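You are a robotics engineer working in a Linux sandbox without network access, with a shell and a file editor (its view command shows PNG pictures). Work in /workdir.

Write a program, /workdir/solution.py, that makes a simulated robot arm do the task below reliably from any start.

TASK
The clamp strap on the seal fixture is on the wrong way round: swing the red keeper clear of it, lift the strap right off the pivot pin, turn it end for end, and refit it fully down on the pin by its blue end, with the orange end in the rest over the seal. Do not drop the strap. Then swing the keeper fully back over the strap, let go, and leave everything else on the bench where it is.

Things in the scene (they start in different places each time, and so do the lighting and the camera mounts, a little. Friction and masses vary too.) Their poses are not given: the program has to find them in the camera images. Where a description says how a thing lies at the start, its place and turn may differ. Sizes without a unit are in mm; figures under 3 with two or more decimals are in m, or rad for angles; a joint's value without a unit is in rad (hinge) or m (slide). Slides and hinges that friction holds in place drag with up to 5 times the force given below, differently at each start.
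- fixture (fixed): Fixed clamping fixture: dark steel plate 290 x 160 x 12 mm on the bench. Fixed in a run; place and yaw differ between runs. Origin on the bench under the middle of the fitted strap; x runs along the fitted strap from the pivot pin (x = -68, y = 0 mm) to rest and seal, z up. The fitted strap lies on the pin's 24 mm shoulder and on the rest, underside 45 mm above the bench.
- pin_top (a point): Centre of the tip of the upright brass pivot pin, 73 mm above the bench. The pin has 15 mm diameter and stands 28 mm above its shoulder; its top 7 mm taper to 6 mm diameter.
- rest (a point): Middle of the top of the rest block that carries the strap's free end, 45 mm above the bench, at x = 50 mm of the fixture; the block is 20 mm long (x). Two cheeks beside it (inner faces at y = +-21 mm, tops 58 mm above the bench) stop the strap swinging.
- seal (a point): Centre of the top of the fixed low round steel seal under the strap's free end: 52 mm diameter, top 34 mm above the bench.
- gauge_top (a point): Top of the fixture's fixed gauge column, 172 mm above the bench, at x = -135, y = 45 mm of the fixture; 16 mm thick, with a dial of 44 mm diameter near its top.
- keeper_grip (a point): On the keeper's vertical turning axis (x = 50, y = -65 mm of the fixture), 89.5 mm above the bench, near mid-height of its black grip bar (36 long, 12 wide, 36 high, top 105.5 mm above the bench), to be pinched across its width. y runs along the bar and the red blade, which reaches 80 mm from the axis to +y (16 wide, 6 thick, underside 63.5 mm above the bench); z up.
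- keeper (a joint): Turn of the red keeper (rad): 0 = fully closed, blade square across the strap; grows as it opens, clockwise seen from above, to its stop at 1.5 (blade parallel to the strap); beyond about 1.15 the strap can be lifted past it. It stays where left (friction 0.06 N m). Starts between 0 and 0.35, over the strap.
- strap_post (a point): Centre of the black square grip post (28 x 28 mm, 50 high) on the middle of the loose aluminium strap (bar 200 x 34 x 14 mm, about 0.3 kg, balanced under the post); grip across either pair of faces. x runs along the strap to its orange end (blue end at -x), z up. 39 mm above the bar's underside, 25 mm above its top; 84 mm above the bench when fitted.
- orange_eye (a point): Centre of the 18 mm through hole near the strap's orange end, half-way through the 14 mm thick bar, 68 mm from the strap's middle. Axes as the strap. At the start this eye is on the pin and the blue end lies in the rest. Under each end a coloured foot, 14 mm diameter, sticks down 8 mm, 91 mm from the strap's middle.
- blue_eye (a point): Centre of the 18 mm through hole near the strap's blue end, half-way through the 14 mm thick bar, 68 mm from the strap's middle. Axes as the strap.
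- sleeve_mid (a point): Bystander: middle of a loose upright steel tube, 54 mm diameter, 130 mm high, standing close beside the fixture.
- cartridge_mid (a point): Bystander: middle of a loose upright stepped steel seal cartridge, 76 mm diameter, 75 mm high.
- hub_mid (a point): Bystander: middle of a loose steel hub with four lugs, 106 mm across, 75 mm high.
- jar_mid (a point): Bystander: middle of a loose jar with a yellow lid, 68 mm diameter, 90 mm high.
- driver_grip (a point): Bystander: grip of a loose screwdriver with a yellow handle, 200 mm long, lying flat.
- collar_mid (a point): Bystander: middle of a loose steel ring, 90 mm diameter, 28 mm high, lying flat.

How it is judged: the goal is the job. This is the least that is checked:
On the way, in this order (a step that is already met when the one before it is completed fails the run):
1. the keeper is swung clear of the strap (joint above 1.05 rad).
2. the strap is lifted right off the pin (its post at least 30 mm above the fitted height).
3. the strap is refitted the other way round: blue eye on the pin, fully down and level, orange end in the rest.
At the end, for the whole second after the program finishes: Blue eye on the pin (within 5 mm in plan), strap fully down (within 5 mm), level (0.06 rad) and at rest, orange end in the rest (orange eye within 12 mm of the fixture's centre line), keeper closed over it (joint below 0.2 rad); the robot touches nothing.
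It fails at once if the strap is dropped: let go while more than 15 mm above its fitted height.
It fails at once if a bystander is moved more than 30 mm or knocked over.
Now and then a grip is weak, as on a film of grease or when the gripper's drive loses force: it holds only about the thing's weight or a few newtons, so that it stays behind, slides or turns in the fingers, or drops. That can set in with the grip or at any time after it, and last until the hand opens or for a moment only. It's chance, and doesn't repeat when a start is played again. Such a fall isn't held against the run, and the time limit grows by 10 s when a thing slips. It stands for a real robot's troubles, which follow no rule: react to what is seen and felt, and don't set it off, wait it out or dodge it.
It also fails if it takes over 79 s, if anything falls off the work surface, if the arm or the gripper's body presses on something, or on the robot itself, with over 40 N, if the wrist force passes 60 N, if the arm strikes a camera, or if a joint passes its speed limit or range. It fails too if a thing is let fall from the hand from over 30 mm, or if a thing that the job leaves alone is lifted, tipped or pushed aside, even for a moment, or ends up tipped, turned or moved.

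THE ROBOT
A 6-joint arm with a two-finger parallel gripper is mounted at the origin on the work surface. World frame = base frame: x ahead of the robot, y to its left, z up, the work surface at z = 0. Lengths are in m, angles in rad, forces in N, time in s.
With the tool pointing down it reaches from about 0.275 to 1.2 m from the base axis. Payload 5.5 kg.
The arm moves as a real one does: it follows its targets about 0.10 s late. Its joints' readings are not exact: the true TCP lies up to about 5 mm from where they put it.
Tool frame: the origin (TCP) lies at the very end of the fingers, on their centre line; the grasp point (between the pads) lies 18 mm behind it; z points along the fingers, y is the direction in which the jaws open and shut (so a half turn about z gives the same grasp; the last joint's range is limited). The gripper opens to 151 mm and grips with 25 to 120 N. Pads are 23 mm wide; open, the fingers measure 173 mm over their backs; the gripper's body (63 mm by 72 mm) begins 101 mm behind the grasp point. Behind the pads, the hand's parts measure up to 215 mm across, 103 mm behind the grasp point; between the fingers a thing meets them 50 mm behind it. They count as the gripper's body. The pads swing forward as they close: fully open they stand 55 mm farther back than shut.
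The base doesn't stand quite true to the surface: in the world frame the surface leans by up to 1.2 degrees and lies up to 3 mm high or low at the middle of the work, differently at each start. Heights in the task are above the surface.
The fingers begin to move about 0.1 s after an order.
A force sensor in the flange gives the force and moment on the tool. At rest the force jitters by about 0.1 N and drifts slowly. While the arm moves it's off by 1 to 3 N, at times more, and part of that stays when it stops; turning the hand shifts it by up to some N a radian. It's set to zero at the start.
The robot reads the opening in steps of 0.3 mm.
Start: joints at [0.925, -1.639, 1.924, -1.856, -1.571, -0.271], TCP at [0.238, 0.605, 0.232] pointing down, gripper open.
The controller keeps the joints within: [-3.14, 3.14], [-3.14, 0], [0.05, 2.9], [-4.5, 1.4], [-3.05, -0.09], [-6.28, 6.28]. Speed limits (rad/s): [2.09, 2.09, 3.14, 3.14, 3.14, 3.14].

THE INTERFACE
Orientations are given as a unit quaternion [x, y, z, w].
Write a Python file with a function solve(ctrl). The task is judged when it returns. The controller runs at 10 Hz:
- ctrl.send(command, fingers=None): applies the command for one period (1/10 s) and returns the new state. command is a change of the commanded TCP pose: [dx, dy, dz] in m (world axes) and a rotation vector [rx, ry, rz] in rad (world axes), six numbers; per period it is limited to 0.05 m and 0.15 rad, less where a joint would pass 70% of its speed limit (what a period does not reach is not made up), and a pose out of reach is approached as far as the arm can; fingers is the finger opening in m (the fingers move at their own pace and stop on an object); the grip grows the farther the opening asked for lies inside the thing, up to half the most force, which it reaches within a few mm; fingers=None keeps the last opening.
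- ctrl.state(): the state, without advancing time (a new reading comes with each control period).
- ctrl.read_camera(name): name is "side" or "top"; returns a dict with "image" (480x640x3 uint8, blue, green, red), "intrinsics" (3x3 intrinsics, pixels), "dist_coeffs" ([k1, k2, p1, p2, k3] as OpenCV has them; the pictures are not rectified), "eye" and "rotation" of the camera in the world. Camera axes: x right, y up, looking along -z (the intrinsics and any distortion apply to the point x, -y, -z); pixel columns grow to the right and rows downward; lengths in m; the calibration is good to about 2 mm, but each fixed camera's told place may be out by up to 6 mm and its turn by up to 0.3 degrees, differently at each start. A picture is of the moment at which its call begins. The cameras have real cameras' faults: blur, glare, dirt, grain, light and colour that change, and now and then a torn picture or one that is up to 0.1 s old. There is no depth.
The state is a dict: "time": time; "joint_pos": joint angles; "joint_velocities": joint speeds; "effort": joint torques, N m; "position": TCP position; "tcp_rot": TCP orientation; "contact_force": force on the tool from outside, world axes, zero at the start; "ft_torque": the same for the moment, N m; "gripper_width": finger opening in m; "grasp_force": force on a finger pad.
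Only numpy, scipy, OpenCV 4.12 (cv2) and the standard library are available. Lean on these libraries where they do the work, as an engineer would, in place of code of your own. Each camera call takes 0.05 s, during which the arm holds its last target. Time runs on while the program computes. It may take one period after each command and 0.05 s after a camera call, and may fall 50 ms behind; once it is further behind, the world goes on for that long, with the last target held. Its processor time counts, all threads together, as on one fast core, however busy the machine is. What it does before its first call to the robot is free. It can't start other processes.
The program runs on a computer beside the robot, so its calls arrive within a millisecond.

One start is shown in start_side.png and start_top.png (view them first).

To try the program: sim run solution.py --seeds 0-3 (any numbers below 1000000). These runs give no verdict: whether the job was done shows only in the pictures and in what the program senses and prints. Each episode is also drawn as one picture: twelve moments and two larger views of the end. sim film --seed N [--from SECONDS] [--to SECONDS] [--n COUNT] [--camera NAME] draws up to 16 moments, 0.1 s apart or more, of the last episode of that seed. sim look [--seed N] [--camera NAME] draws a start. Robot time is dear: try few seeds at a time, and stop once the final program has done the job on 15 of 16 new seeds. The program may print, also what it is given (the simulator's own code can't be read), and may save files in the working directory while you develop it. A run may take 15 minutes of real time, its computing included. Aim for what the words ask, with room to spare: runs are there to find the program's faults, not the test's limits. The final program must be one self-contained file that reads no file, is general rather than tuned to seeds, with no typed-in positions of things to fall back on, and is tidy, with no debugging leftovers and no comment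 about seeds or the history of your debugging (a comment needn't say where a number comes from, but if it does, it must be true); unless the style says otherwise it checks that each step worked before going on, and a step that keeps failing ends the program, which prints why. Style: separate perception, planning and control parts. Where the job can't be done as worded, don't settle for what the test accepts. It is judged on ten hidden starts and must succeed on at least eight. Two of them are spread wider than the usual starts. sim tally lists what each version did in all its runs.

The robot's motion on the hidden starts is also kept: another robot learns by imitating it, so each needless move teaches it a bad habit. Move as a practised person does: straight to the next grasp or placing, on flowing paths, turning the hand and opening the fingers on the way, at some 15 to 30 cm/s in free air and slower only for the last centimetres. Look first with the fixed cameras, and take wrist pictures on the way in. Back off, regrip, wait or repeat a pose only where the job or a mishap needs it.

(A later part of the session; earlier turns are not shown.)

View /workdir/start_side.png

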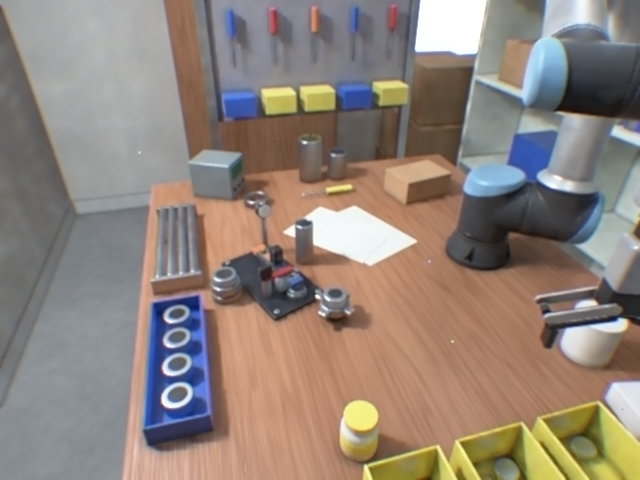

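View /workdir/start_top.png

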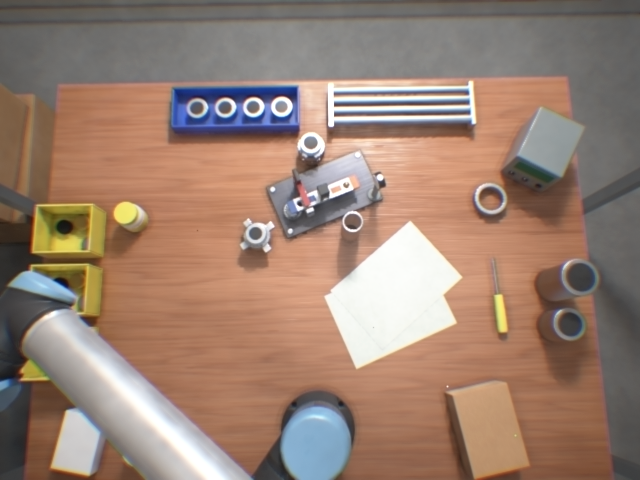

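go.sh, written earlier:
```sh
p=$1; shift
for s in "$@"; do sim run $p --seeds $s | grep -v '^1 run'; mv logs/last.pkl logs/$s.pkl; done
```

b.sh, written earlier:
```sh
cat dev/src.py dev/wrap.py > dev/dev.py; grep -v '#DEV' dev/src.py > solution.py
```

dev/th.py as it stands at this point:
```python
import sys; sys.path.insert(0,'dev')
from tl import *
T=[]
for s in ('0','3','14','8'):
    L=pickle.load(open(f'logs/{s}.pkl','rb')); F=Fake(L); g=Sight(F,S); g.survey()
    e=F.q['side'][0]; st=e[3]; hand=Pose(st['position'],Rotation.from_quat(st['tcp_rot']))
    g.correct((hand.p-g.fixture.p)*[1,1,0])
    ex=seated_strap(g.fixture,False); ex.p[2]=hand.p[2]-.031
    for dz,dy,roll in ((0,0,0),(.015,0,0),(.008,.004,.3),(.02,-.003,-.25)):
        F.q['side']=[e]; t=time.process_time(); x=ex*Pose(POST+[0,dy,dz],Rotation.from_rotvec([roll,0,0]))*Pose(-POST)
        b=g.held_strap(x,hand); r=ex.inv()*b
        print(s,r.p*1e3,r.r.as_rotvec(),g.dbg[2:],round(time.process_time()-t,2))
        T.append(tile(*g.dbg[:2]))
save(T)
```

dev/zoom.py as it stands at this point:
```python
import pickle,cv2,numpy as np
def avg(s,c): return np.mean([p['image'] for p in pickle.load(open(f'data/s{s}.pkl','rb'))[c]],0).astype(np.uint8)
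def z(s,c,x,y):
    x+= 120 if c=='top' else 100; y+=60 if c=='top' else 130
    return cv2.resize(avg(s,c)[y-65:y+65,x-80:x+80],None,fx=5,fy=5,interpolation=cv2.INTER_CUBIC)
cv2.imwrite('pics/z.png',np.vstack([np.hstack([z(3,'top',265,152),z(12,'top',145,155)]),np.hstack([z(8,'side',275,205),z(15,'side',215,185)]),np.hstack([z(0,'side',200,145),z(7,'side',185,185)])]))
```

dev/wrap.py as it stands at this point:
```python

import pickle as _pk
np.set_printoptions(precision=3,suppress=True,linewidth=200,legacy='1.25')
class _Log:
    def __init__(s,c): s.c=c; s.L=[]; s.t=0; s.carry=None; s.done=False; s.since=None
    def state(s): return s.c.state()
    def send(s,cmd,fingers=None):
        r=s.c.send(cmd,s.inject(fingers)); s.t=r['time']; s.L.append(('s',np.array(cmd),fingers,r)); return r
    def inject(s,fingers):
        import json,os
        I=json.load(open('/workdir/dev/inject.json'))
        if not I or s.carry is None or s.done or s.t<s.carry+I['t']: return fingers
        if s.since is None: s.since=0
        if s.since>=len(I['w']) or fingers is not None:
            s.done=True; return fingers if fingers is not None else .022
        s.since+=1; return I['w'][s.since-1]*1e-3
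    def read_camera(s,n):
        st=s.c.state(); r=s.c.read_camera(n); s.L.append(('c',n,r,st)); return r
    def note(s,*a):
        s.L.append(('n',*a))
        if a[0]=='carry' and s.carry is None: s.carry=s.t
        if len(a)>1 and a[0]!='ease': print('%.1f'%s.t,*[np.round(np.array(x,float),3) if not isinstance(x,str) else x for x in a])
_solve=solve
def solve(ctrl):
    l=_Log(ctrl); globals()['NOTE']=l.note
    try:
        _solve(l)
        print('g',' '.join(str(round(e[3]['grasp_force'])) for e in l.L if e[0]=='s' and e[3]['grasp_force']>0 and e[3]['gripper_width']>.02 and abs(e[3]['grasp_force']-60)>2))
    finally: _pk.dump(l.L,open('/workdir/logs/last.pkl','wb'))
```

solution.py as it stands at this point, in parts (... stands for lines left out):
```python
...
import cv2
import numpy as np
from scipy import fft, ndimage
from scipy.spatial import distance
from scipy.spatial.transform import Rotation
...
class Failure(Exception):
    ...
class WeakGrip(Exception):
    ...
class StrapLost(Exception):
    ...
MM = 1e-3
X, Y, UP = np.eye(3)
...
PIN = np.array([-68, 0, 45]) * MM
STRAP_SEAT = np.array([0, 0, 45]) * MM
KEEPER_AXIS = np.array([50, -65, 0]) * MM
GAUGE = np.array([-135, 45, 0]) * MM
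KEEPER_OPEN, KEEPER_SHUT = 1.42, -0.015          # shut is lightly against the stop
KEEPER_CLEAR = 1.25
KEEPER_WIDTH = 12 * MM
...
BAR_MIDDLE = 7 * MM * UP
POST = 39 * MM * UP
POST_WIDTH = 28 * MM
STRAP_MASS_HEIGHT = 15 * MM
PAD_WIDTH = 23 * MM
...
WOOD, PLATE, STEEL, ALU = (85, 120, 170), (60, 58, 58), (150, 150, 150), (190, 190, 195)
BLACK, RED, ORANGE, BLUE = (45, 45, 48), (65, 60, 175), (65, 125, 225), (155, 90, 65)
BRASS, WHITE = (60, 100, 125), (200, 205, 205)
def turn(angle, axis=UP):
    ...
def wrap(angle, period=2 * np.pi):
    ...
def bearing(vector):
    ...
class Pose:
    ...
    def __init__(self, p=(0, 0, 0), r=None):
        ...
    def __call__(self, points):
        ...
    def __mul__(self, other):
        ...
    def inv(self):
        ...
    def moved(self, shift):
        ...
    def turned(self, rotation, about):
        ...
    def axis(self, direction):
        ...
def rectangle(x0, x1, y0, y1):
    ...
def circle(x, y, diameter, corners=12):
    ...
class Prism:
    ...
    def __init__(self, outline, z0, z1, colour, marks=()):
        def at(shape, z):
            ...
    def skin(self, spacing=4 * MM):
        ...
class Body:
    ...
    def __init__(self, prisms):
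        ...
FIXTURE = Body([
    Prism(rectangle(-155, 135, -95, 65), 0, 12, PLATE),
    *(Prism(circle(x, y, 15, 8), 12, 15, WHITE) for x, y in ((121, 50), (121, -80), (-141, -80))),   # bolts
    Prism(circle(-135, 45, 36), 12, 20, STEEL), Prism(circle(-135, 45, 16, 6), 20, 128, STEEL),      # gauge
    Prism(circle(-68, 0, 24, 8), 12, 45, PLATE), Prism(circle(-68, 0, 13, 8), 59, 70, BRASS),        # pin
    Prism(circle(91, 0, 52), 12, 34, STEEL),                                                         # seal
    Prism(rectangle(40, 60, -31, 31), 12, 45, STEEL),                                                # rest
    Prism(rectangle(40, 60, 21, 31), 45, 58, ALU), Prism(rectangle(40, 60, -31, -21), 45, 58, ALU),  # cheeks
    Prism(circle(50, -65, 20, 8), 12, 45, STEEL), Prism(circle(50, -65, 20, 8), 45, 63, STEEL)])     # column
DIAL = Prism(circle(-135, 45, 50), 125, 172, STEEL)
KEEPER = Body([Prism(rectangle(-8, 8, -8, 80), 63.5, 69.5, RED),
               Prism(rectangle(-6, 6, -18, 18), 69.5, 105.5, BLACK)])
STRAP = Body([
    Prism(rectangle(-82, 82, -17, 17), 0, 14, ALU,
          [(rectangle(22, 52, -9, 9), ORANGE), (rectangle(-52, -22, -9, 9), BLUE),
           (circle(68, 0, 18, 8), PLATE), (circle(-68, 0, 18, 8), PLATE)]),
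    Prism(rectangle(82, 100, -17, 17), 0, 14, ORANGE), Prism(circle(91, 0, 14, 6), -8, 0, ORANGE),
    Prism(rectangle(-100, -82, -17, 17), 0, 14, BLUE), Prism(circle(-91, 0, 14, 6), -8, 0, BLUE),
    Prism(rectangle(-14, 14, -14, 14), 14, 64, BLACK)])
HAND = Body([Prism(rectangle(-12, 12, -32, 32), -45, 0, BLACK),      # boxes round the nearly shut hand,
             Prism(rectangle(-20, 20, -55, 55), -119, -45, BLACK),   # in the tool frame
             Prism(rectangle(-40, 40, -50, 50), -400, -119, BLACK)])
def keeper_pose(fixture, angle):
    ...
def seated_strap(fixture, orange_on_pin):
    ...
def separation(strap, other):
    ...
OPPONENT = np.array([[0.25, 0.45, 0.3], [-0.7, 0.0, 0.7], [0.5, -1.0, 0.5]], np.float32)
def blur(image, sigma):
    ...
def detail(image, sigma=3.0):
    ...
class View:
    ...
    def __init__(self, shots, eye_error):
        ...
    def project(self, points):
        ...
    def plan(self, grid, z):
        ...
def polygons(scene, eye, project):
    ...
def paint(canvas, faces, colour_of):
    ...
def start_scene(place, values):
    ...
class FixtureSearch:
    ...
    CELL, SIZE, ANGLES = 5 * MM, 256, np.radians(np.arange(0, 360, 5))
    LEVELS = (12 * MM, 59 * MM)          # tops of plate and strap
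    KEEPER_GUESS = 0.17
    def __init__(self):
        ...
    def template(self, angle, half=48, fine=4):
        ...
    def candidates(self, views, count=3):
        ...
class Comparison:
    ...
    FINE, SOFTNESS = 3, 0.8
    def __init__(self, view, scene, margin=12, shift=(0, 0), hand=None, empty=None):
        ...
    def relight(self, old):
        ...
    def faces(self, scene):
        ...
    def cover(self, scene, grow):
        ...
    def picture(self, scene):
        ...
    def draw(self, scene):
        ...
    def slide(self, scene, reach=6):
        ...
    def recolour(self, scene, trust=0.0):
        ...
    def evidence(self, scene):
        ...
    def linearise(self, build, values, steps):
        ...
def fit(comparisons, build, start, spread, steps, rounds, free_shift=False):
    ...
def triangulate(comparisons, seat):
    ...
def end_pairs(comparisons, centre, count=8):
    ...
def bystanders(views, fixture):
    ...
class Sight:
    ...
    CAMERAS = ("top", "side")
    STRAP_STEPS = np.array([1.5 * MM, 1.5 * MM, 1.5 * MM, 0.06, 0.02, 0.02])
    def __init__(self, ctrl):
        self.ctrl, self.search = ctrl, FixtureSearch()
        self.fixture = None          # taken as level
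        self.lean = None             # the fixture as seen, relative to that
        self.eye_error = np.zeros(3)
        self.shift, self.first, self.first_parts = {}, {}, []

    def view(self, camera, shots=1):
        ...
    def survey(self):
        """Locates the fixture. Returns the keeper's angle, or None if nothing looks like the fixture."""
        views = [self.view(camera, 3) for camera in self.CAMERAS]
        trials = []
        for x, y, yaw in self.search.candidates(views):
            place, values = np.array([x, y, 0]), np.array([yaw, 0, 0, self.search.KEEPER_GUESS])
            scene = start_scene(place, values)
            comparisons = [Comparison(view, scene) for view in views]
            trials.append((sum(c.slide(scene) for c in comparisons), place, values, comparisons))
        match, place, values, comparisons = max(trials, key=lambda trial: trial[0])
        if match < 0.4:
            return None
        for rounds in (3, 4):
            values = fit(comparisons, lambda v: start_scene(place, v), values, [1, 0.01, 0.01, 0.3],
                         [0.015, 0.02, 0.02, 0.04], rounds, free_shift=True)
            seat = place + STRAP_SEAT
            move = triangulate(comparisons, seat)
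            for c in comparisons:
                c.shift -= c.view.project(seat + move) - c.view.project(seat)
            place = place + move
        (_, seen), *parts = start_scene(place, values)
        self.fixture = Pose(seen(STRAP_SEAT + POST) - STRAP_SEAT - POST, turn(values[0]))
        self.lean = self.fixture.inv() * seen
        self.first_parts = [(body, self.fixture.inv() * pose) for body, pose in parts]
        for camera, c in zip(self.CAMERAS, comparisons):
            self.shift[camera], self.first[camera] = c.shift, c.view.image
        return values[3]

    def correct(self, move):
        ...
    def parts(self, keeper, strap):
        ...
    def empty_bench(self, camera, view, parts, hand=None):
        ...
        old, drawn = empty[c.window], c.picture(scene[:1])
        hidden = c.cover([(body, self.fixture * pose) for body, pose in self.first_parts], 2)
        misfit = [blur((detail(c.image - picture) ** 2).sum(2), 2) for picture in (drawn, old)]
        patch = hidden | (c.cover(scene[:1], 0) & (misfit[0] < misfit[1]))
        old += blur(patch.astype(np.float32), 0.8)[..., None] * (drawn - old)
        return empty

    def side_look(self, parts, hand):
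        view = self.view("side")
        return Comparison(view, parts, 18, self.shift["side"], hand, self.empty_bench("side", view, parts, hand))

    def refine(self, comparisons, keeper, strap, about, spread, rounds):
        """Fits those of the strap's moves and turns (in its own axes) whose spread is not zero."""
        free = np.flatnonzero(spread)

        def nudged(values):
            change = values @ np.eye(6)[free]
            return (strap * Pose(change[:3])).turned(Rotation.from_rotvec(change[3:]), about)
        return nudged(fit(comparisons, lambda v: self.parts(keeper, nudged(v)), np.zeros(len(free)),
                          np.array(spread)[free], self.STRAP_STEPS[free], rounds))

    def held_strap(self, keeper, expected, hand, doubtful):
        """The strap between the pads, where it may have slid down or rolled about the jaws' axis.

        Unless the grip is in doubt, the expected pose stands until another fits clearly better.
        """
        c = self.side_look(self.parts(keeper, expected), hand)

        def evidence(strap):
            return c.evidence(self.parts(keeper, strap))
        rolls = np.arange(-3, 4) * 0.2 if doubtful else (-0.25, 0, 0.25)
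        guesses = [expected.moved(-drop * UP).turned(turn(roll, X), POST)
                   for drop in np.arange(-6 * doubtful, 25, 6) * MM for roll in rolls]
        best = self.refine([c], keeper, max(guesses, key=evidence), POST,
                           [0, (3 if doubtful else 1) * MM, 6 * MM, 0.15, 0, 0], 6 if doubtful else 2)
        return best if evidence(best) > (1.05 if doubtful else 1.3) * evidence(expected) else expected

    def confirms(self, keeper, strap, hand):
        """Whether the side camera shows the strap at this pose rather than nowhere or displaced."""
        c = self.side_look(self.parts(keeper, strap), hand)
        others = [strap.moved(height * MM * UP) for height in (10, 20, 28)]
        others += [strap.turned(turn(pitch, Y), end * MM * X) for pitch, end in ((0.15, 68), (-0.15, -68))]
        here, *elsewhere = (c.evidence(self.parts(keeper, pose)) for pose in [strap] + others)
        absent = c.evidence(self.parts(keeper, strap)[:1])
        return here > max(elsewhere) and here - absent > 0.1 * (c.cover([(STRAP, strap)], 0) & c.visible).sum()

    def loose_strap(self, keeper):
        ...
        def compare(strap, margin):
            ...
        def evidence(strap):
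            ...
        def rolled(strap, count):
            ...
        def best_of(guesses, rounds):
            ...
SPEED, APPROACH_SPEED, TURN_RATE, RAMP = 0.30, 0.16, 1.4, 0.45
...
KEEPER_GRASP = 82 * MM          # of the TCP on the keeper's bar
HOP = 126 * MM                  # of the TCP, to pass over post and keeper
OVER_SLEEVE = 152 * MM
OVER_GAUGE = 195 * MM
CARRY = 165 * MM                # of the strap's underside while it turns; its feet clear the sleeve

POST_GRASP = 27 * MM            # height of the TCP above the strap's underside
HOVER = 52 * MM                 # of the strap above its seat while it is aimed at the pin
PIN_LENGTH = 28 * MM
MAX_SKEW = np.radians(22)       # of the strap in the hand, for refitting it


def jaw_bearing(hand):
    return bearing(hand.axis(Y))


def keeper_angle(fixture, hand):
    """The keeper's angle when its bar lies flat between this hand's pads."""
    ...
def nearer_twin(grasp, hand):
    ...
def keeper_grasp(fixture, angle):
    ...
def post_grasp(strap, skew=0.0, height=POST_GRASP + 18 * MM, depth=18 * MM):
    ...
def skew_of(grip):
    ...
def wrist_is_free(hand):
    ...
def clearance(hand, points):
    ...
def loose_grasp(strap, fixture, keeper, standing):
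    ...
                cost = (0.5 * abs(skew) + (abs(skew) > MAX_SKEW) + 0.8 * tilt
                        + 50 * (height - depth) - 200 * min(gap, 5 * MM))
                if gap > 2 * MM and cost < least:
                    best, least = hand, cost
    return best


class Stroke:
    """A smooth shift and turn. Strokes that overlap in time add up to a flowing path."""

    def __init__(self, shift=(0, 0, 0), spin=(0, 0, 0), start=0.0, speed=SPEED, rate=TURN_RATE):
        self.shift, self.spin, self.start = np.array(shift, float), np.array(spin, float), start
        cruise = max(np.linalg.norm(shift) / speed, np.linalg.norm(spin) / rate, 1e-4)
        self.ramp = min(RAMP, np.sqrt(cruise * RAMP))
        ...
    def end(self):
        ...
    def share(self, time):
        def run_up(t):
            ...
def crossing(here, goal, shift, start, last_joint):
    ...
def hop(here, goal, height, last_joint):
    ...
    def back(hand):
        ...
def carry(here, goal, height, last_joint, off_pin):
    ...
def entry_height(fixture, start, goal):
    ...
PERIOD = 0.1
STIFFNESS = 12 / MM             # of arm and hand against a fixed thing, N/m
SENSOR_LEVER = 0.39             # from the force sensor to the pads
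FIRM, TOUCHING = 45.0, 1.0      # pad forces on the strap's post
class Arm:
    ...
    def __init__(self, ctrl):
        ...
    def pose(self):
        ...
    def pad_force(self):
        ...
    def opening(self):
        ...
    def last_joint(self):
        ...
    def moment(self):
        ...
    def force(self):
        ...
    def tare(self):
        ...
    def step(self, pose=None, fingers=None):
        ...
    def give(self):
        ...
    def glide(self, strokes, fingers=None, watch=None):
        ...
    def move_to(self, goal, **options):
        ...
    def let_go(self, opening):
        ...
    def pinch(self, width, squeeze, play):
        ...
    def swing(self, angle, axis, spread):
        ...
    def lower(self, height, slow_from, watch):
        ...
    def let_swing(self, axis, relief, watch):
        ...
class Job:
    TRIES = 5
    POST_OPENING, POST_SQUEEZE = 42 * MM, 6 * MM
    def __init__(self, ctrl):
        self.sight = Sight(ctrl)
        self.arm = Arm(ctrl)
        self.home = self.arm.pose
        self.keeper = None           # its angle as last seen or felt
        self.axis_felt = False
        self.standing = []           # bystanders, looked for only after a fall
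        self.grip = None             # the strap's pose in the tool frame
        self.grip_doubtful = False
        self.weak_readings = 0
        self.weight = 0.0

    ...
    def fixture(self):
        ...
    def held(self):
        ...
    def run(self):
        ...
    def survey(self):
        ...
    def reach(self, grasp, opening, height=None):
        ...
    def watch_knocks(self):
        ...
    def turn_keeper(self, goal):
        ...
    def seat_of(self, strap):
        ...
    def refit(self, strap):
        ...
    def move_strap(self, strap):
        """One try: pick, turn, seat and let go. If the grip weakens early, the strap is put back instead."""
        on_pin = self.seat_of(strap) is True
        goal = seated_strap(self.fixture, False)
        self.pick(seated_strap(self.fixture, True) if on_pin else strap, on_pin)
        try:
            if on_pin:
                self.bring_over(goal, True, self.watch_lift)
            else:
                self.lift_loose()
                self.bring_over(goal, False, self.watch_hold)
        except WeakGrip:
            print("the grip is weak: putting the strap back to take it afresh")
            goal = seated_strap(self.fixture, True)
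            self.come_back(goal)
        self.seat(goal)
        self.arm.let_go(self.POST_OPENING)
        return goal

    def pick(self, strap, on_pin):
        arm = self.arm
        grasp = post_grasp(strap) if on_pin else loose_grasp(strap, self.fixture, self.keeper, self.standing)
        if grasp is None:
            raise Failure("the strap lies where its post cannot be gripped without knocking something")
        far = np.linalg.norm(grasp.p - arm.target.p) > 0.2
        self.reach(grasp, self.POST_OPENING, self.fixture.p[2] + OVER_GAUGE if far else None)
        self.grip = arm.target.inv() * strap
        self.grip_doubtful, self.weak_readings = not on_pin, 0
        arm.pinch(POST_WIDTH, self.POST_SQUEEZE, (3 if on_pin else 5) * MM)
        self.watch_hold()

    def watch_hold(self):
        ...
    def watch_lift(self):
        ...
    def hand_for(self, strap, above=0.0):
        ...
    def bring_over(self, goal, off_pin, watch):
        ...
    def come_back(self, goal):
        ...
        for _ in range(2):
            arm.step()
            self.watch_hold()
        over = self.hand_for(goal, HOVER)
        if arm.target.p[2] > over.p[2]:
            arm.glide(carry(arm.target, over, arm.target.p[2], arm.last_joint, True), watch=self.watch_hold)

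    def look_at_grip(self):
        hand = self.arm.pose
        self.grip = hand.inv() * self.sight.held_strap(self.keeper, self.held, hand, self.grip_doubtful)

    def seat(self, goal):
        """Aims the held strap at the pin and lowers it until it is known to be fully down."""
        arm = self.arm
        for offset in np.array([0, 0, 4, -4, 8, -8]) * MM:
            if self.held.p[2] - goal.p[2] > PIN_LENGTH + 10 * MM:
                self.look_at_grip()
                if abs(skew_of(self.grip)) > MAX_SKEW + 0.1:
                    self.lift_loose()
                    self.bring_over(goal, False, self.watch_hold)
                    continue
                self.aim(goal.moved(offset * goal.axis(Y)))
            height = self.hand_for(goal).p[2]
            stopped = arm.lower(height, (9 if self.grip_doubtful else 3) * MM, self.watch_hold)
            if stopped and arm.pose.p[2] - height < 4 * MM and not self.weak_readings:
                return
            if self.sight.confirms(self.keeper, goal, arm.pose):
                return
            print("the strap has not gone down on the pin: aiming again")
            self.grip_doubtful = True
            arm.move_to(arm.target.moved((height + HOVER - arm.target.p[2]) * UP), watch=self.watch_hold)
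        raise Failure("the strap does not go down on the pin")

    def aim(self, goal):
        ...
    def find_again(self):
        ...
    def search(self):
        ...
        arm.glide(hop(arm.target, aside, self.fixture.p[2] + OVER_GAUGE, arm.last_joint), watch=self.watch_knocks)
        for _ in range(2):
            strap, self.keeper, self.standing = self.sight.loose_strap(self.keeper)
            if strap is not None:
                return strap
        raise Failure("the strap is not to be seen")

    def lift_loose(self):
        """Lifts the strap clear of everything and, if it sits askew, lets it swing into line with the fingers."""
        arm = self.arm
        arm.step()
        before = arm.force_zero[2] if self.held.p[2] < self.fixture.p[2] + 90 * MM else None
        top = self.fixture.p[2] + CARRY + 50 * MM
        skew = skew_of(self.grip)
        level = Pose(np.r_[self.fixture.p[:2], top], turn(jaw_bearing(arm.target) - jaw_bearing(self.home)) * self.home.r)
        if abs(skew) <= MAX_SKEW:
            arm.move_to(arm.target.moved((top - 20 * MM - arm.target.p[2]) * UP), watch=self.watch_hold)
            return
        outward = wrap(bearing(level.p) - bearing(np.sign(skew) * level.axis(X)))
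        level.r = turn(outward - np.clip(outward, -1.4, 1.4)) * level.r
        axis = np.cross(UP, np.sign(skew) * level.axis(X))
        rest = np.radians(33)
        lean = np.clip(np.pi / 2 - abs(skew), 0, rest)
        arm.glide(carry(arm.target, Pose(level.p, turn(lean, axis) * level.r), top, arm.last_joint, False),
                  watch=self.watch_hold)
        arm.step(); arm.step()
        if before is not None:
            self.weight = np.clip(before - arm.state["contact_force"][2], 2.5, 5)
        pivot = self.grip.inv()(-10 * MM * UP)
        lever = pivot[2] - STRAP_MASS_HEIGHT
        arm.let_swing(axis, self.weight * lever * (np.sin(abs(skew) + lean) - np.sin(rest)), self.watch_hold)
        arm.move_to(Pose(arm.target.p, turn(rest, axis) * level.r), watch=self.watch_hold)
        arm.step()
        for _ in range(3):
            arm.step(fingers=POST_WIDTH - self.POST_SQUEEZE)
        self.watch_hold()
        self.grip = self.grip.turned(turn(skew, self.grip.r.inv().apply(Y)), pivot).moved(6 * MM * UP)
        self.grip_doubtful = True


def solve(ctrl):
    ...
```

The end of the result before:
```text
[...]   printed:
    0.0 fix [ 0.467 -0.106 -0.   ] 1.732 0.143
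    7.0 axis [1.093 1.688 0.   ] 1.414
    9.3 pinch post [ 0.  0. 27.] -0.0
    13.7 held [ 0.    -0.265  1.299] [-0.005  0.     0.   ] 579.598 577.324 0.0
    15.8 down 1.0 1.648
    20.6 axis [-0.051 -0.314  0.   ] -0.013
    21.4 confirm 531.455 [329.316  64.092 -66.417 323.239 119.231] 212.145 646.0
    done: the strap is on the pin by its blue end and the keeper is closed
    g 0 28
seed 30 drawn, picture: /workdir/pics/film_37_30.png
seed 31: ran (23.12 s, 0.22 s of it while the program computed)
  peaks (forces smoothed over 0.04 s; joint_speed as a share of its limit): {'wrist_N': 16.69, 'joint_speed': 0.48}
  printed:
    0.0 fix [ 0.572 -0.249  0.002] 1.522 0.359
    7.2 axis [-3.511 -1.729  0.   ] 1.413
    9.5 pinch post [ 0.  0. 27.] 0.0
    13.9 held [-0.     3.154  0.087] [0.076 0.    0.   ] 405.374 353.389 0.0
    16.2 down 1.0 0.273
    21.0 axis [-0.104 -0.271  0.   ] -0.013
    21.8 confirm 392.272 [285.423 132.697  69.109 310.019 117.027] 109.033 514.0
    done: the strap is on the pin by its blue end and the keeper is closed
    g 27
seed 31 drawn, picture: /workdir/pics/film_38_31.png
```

```bash
cd /workdir; cat > dev/th.py <<'E'
import sys,pickle,time
src=open('dev/src.py').read(); exec(src); NOTE=lambda *a:None
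np.set_printoptions(precision=2,suppress=True,linewidth=160)
class Fake:
    def load(s,L): s.q={c:[e for e in L if e[0]=='c' and e[1]==c] for c in ('top','side')}
    def read_camera(s,c): e=s.q[c].pop(0); s.st=e[3]; return e[2]
F=Fake(); g=Sight(F)
def setup(s):
    L=pickle.load(open(f'logs/{s}.pkl','rb')); F.load(L); g.eye_error=np.zeros(3); g.survey()
    ax=[e for e in L if e[0]=='n' and e[1]=='axis']
    if ax: g.correct(ax[0][2]*1e-3)
    return L
def up(c,im,k=4): return cv2.resize((im*115/c.image.mean()).clip(0,255).astype(np.uint8),None,fx=k,fy=k,interpolation=2)
def pad(im,h=400,w=480):
    T=np.zeros((h,w,3),np.uint8); im=im[:h,:w]; T[:im.shape[0],:im.shape[1]]=im; return T
def over(c,scene):
    im=up(c,c.image,3); lab=paint(np.zeros(im.shape[:2],np.int32),c.faces(scene),lambda n:int(n)+1)
    e=(lab!=np.roll(lab,1,0))|(lab!=np.roll(lab,1,1)); im[e]=im[e]*.4+np.array([0,150,0]); return cv2.resize(im,None,fx=4/3,fy=4/3)
def save(T):
    while len(T)%4: T.append(T[0]*0)
    cv2.imwrite('pics/z.png',np.vstack([np.hstack(T[i:i+4]) for i in range(0,len(T),4)]))
def held(s):
    setup(s); e=F.q['side'][0]; st=e[3]; hand=Pose(st['position'],Rotation.from_quat(st['tcp_rot']))
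    ex=seated_strap(g.fixture,False); ex.p=hand.p-.027*UP; return e,hand,ex
if __name__=='__main__':
  T=[]
  for s in sys.argv[1:]:
    e,hand,ex=held(s); sc=g.parts(1.42,ex); c=g.side_look(sc,hand); c.evidence(sc)
    T+=[pad(x) for x in (up(c,c.image),over(c,sc),up(c,c.backdrop*(.5+.5*c.visible[...,None])),up(c,c.picture(sc)))]
  save(T)
E
OMP_NUM_THREADS=1 python3 dev/th.py 14 8 31 21
```

View /workdir/pics/z.png

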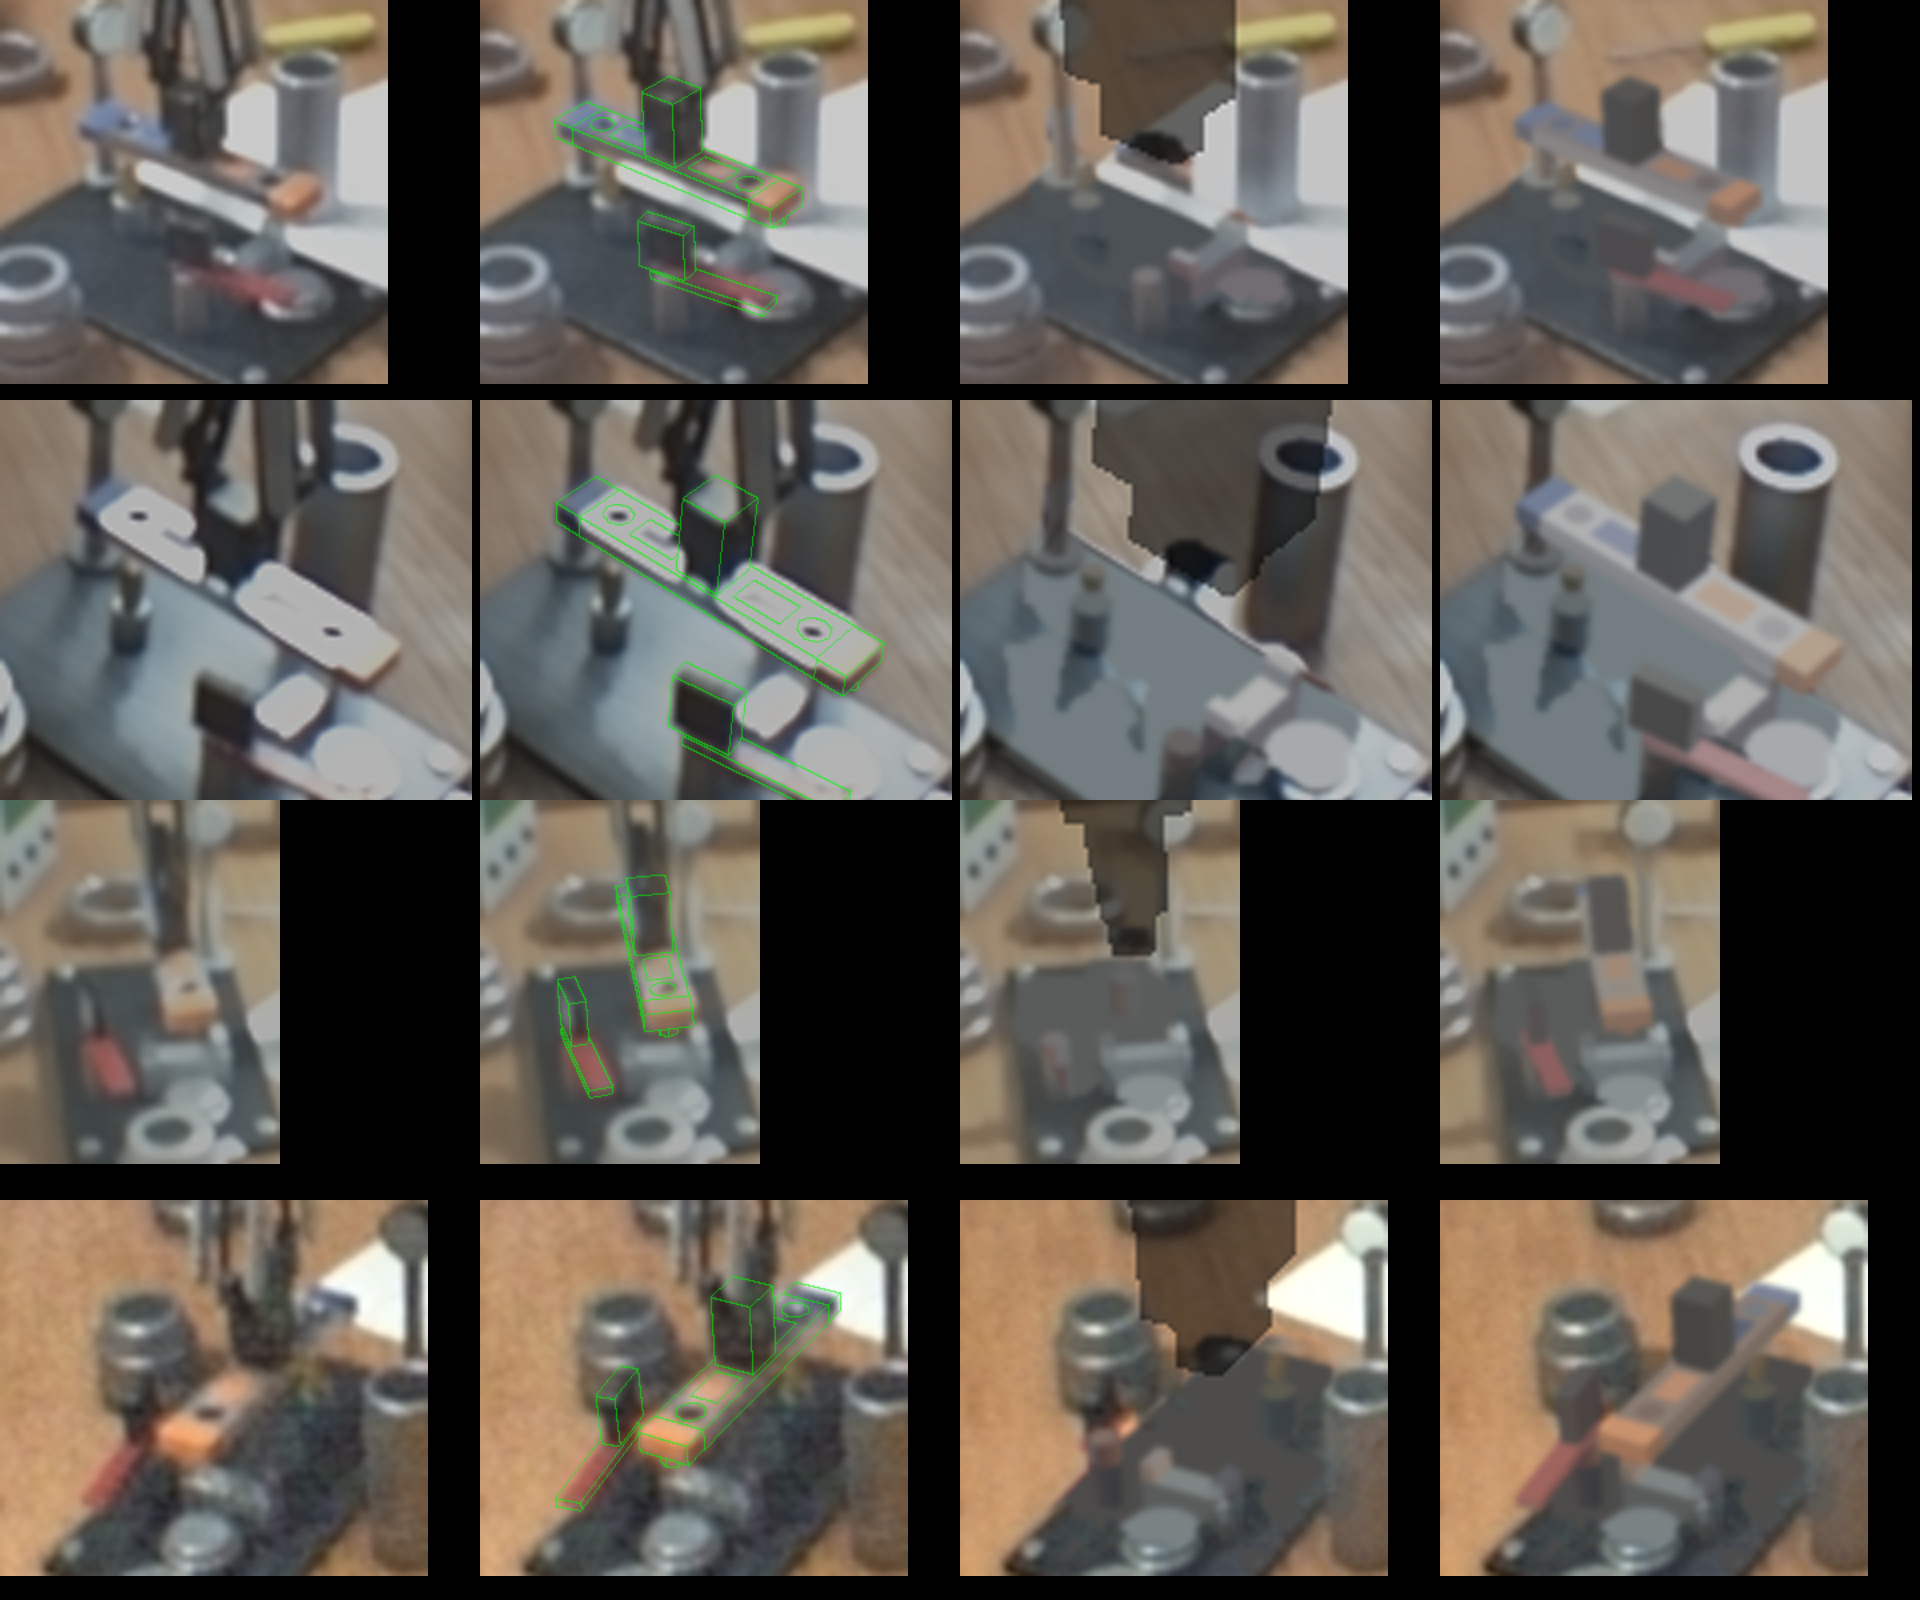

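```bash
cd /workdir; python3 - <<'E'
s=open('dev/src.py').read()
def rep(a,b):
    global s
    assert a in s,a
    s=s.replace(a,b)
a=s.index("    def held_strap("); b=s.index("    def confirms(")
s=s[:a]+'''    def slid_strap(self, keeper, expected, hand, doubtful):
        """The held strap, which may have slid up or down. It counts as unmoved unless that clearly fits worse."""
        c = self.side_look(self.parts(keeper, expected), hand)

        def evidence(strap):
            return c.evidence(self.parts(keeper, strap))
        best = max((expected.moved(-drop * MM * UP) for drop in range(-12 * doubtful, 29, 2)), key=evidence)
        NOTE('slid', (expected.inv()*best).p*1e3, evidence(best), evidence(expected), doubtful) #DEV
        return best if evidence(best) > evidence(expected) + (0.05 if doubtful else 0.2) * abs(evidence(best)) else expected

    def rolled_strap(self, keeper, expected, hand):
        """The held strap, which may have slid and rolled between the pads. Best seen end on."""
        c = self.side_look(self.parts(keeper, expected), hand, 3)
        guesses = [expected.moved(-drop * MM * UP).turned(turn(roll, X), POST)
                   for drop in range(-10, 21, 5) for roll in np.arange(-6, 7) * 0.125]
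        best = max(guesses, key=lambda strap: c.evidence(self.parts(keeper, strap)))
        best = self.refine([c], keeper, best, POST, [0, 3 * MM, 6 * MM, 0.15, 0, 0], 8)
        NOTE('rolled', (expected.inv()*best).p*1e3, (expected.inv()*best).r.as_rotvec(), c.evidence(self.parts(keeper, best)), c.evidence(self.parts(keeper, expected))) #DEV
        DBG(c, self.parts(keeper, best)) #DEV
        return best

'''+s[b:]
rep('''    def side_look(self, parts, hand):
        view = self.view("side")
        return Comparison(view, parts, 18,''','''    def side_look(self, parts, hand, shots=1):
        view = self.view("side", shots)
        return Comparison(view, parts, 18,''')
rep("return here > max(elsewhere) and","return 1.15 * here > max(elsewhere) and")
rep("        self.dbg = wide, self.parts(keeper, best) #DEV\n","        [DBG(c, self.parts(keeper, best)) for c in wide] #DEV\n")
rep("        self.eye_error = np.zeros(3)\n","        self.eye_error = np.zeros(3)\n        self.side_eye = None\n")
rep("        self.lean = self.fixture.inv() * seen\n","        self.lean = self.fixture.inv() * seen\n        self.side_eye = views[1].eye\n")
a=s.index("    def look_at_grip("); b=s.index("            height = self.hand_for(goal).p[2]")
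s=s[:a]+'''    def seat(self, goal):
        """Aims the held strap at the pin and lowers it until it is known to be fully down."""
        arm = self.arm
        for attempt, offset in enumerate(np.array([0, 0, 6, -6]) * MM):
            if attempt == 1:
                self.set_upright(goal)
                self.bring_over(goal, False, self.watch_hold)
            if self.held.p[2] - goal.p[2] > PIN_LENGTH + 10 * MM:
                self.grip = arm.pose.inv() * self.sight.slid_strap(self.keeper, self.held, arm.pose, self.grip_doubtful)
                self.aim(goal.moved(offset * goal.axis(Y)))
'''+s[b:]
rep("                self.lift_loose()\n                self.bring_over(goal, False, self.watch_hold)\n        except","                self.set_upright(goal)\n                self.bring_over(goal, False, self.watch_hold)\n        except")
a=s.index("    def lift_loose(self):"); b=s.index("def solve(ctrl)")
s=s[:a]+'''    def carry_high(self, goal):
        arm = self.arm
        arm.glide(carry(arm.target, goal, goal.p[2], arm.last_joint, False), watch=self.watch_hold)
        arm.step()

    def set_upright(self, goal):
        """Lifts the strap clear, gets it into line with the fingers, and measures end on how it sits."""
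        arm = self.arm
        towards = bearing(self.sight.side_eye - self.fixture.p)
        towards += np.pi * (abs(wrap(towards - bearing(goal.axis(X)))) > np.pi / 2)
        for _ in range(3):
            if abs(skew_of(self.grip)) > MAX_SKEW:
                self.swing_into_line()
            self.carry_high(self.hand_for(Pose(self.fixture(CARRY * UP), turn(towards))))
            self.grip = arm.pose.inv() * self.sight.rolled_strap(self.keeper, self.held, arm.pose)
            NOTE('skew', np.degrees(skew_of(self.grip)), self.grip.p * 1e3) #DEV
            if abs(skew_of(self.grip)) <= MAX_SKEW:
                return
        raise Failure("the strap will not come upright in the fingers")

    def swing_into_line(self):
        """Lets gravity turn a strap that was picked up askew, with the grip eased but never let go.

        Friction leaves it hanging at a slant, so the hand then leans over to the same slant.
        """
        arm, skew = self.arm, skew_of(self.grip)
        upright, axis = swing_pose(self.fixture, arm.target, skew)
        lean = np.clip(np.pi / 2 - abs(skew), 0, HANG_SLANT)
        self.carry_high(Pose(upright.p, turn(lean, axis) * upright.r))
        arm.step()
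        weight = np.clip(self.unloaded - arm.state["contact_force"][2], 2.5, 5.0)
        pivot = self.grip.inv()(-10 * MM * UP)
        relief = weight * (pivot[2] - STRAP_MASS_HEIGHT) * (np.sin(abs(skew) + lean) - np.sin(HANG_SLANT))
        NOTE('swing up', weight, pivot * 1e3, skew, relief) #DEV
        arm.let_swing(axis, relief, self.watch_hold)
        arm.move_to(Pose(upright.p, turn(HANG_SLANT, axis) * upright.r), watch=self.watch_hold)
        arm.step()
        for _ in range(2):
            arm.step(fingers=POST_WIDTH - self.POST_SQUEEZE)
        self.grip = self.grip.turned(turn(skew, self.grip.r.inv().apply(Y)), pivot).moved(6 * MM * UP)
        NOTE('new skew', skew_of(self.grip), self.grip.p*1e3) #DEV


'''+s[b:]
rep("        self.weight = 0.0\n","        self.unloaded = 0.0          # vertical force reading just before the strap was gripped\n")
rep("(3 if on_pin else 5) * MM)\n","(3 if on_pin else 5) * MM)\n        self.unloaded = arm.force_zero[2]\n")
rep("for refitting it\n","for refitting it\nHANG_SLANT = np.radians(33)     # at which a lightly gripped strap still hangs safely\n")
rep('''class Stroke:''','''def swing_pose(fixture, hand, skew):
    """An upright hand high over the fixture, and the axis about which it leans the way the post does.

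    The hand is turned no more than it takes for the wrist to lean away from the base.
    """
    place = fixture((CARRY + 50 * MM) * UP)
    rotation = turn(jaw_bearing(hand) + np.pi / 2) * turn(np.pi, X)
    outward = wrap(bearing(place) - bearing(np.sign(skew) * rotation.apply(X)))
    upright = Pose(place, turn(outward - np.clip(outward, -1.4, 1.4)) * rotation)
    return upright, np.cross(UP, np.sign(skew) * upright.axis(X))


class Stroke:''')
open('dev/src.py','w').write(s)
E
cat >> dev/wrap.py <<'E'
_D=[]
def DBG(c,scene):
    im=(c.large*115/c.large.mean()).clip(0,255).astype(np.uint8); lab=paint(np.zeros(im.shape[:2],np.int32),c.faces(scene),lambda n:int(n)+1)
    e=(lab!=np.roll(lab,1,0))|(lab!=np.roll(lab,1,1)); o=im.copy(); o[e]=o[e]*.4+np.array([0,150,0])
    for i in (im,o):
        T=np.zeros((360,400,3),np.uint8); i=i[:360,:400]; T[:i.shape[0],:i.shape[1]]=i; _D.append(T)
    T=_D+[_D[0]*0]*(-len(_D)%4); cv2.imwrite('/workdir/pics/dbg.png',np.vstack([np.hstack(T[i:i+4]) for i in range(0,len(T),4)]))
E
sed -i 's/NOTE=lambda \*a:None/NOTE=DBG=lambda *a:None/' dev/th.py
bash dev/b.sh; echo '{"t":1.7,"w":[28.5,28.5,28.5]}' > dev/inject.json;  bash dev/go.sh dev/dev.py 12
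```

```text
seed 12: ran (47.68 s, 8.58 s of it while the program computed)
  peaks (forces smoothed over 0.04 s; joint_speed as a share of its limit): {'wrist_N': 22.82, 'joint_speed': 0.45}
  printed:
    0.0 fix [0.57  0.154 0.001] 1.023 0.322
    6.3 axis [-1.439 -2.621  0.   ] 1.418
    8.6 pinch post [ 0.  0. 27.] 0.0
    the strap has slipped out of the fingers
    13.9 loose [-38.948  21.809  23.036] [83.589 -0.044 74.737] 2345.622 320.525 2180.0
    13.9 keeper seen 1.4
    19.3 pinch post [ -0.    -12.211  40.556] 70.0
    the strap has slipped out of the fingers
    23.4 loose [-39.037  22.045  23.431] [83.483 -0.008 75.342] 2342.175 336.416 2162.0
    23.4 keeper seen 1.4
    28.9 pinch post [  0.    -12.212  40.555] 70.0
    the strap has slipped out of the fingers
    33.0 loose [ 36.762 -63.634  53.86 ] [  9.899 -42.378 -34.61 ] 312.401 313.071 1691.0
    33.0 keeper seen 1.4
    33.0 loose [-38.837  21.904  23.438] [83.488 -0.541 74.622] 2321.765 291.044 2180.0
    33.0 keeper seen 1.4
    40.1 pinch post [ -0.    -16.914  38.844] 70.0
    the strap has slipped out of the fingers
    44.2 loose [-23.907  20.182  18.038] [  83.927   -0.516 -107.081] 2340.468 324.567 2142.0
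    44.2 keeper seen 1.4
    stopped: the strap lies where its post cannot be gripped without knocking something
    g 27
seed 12 drawn, picture: /workdir/pics/film_39_12.png
```

View /workdir/pics/dbg.png

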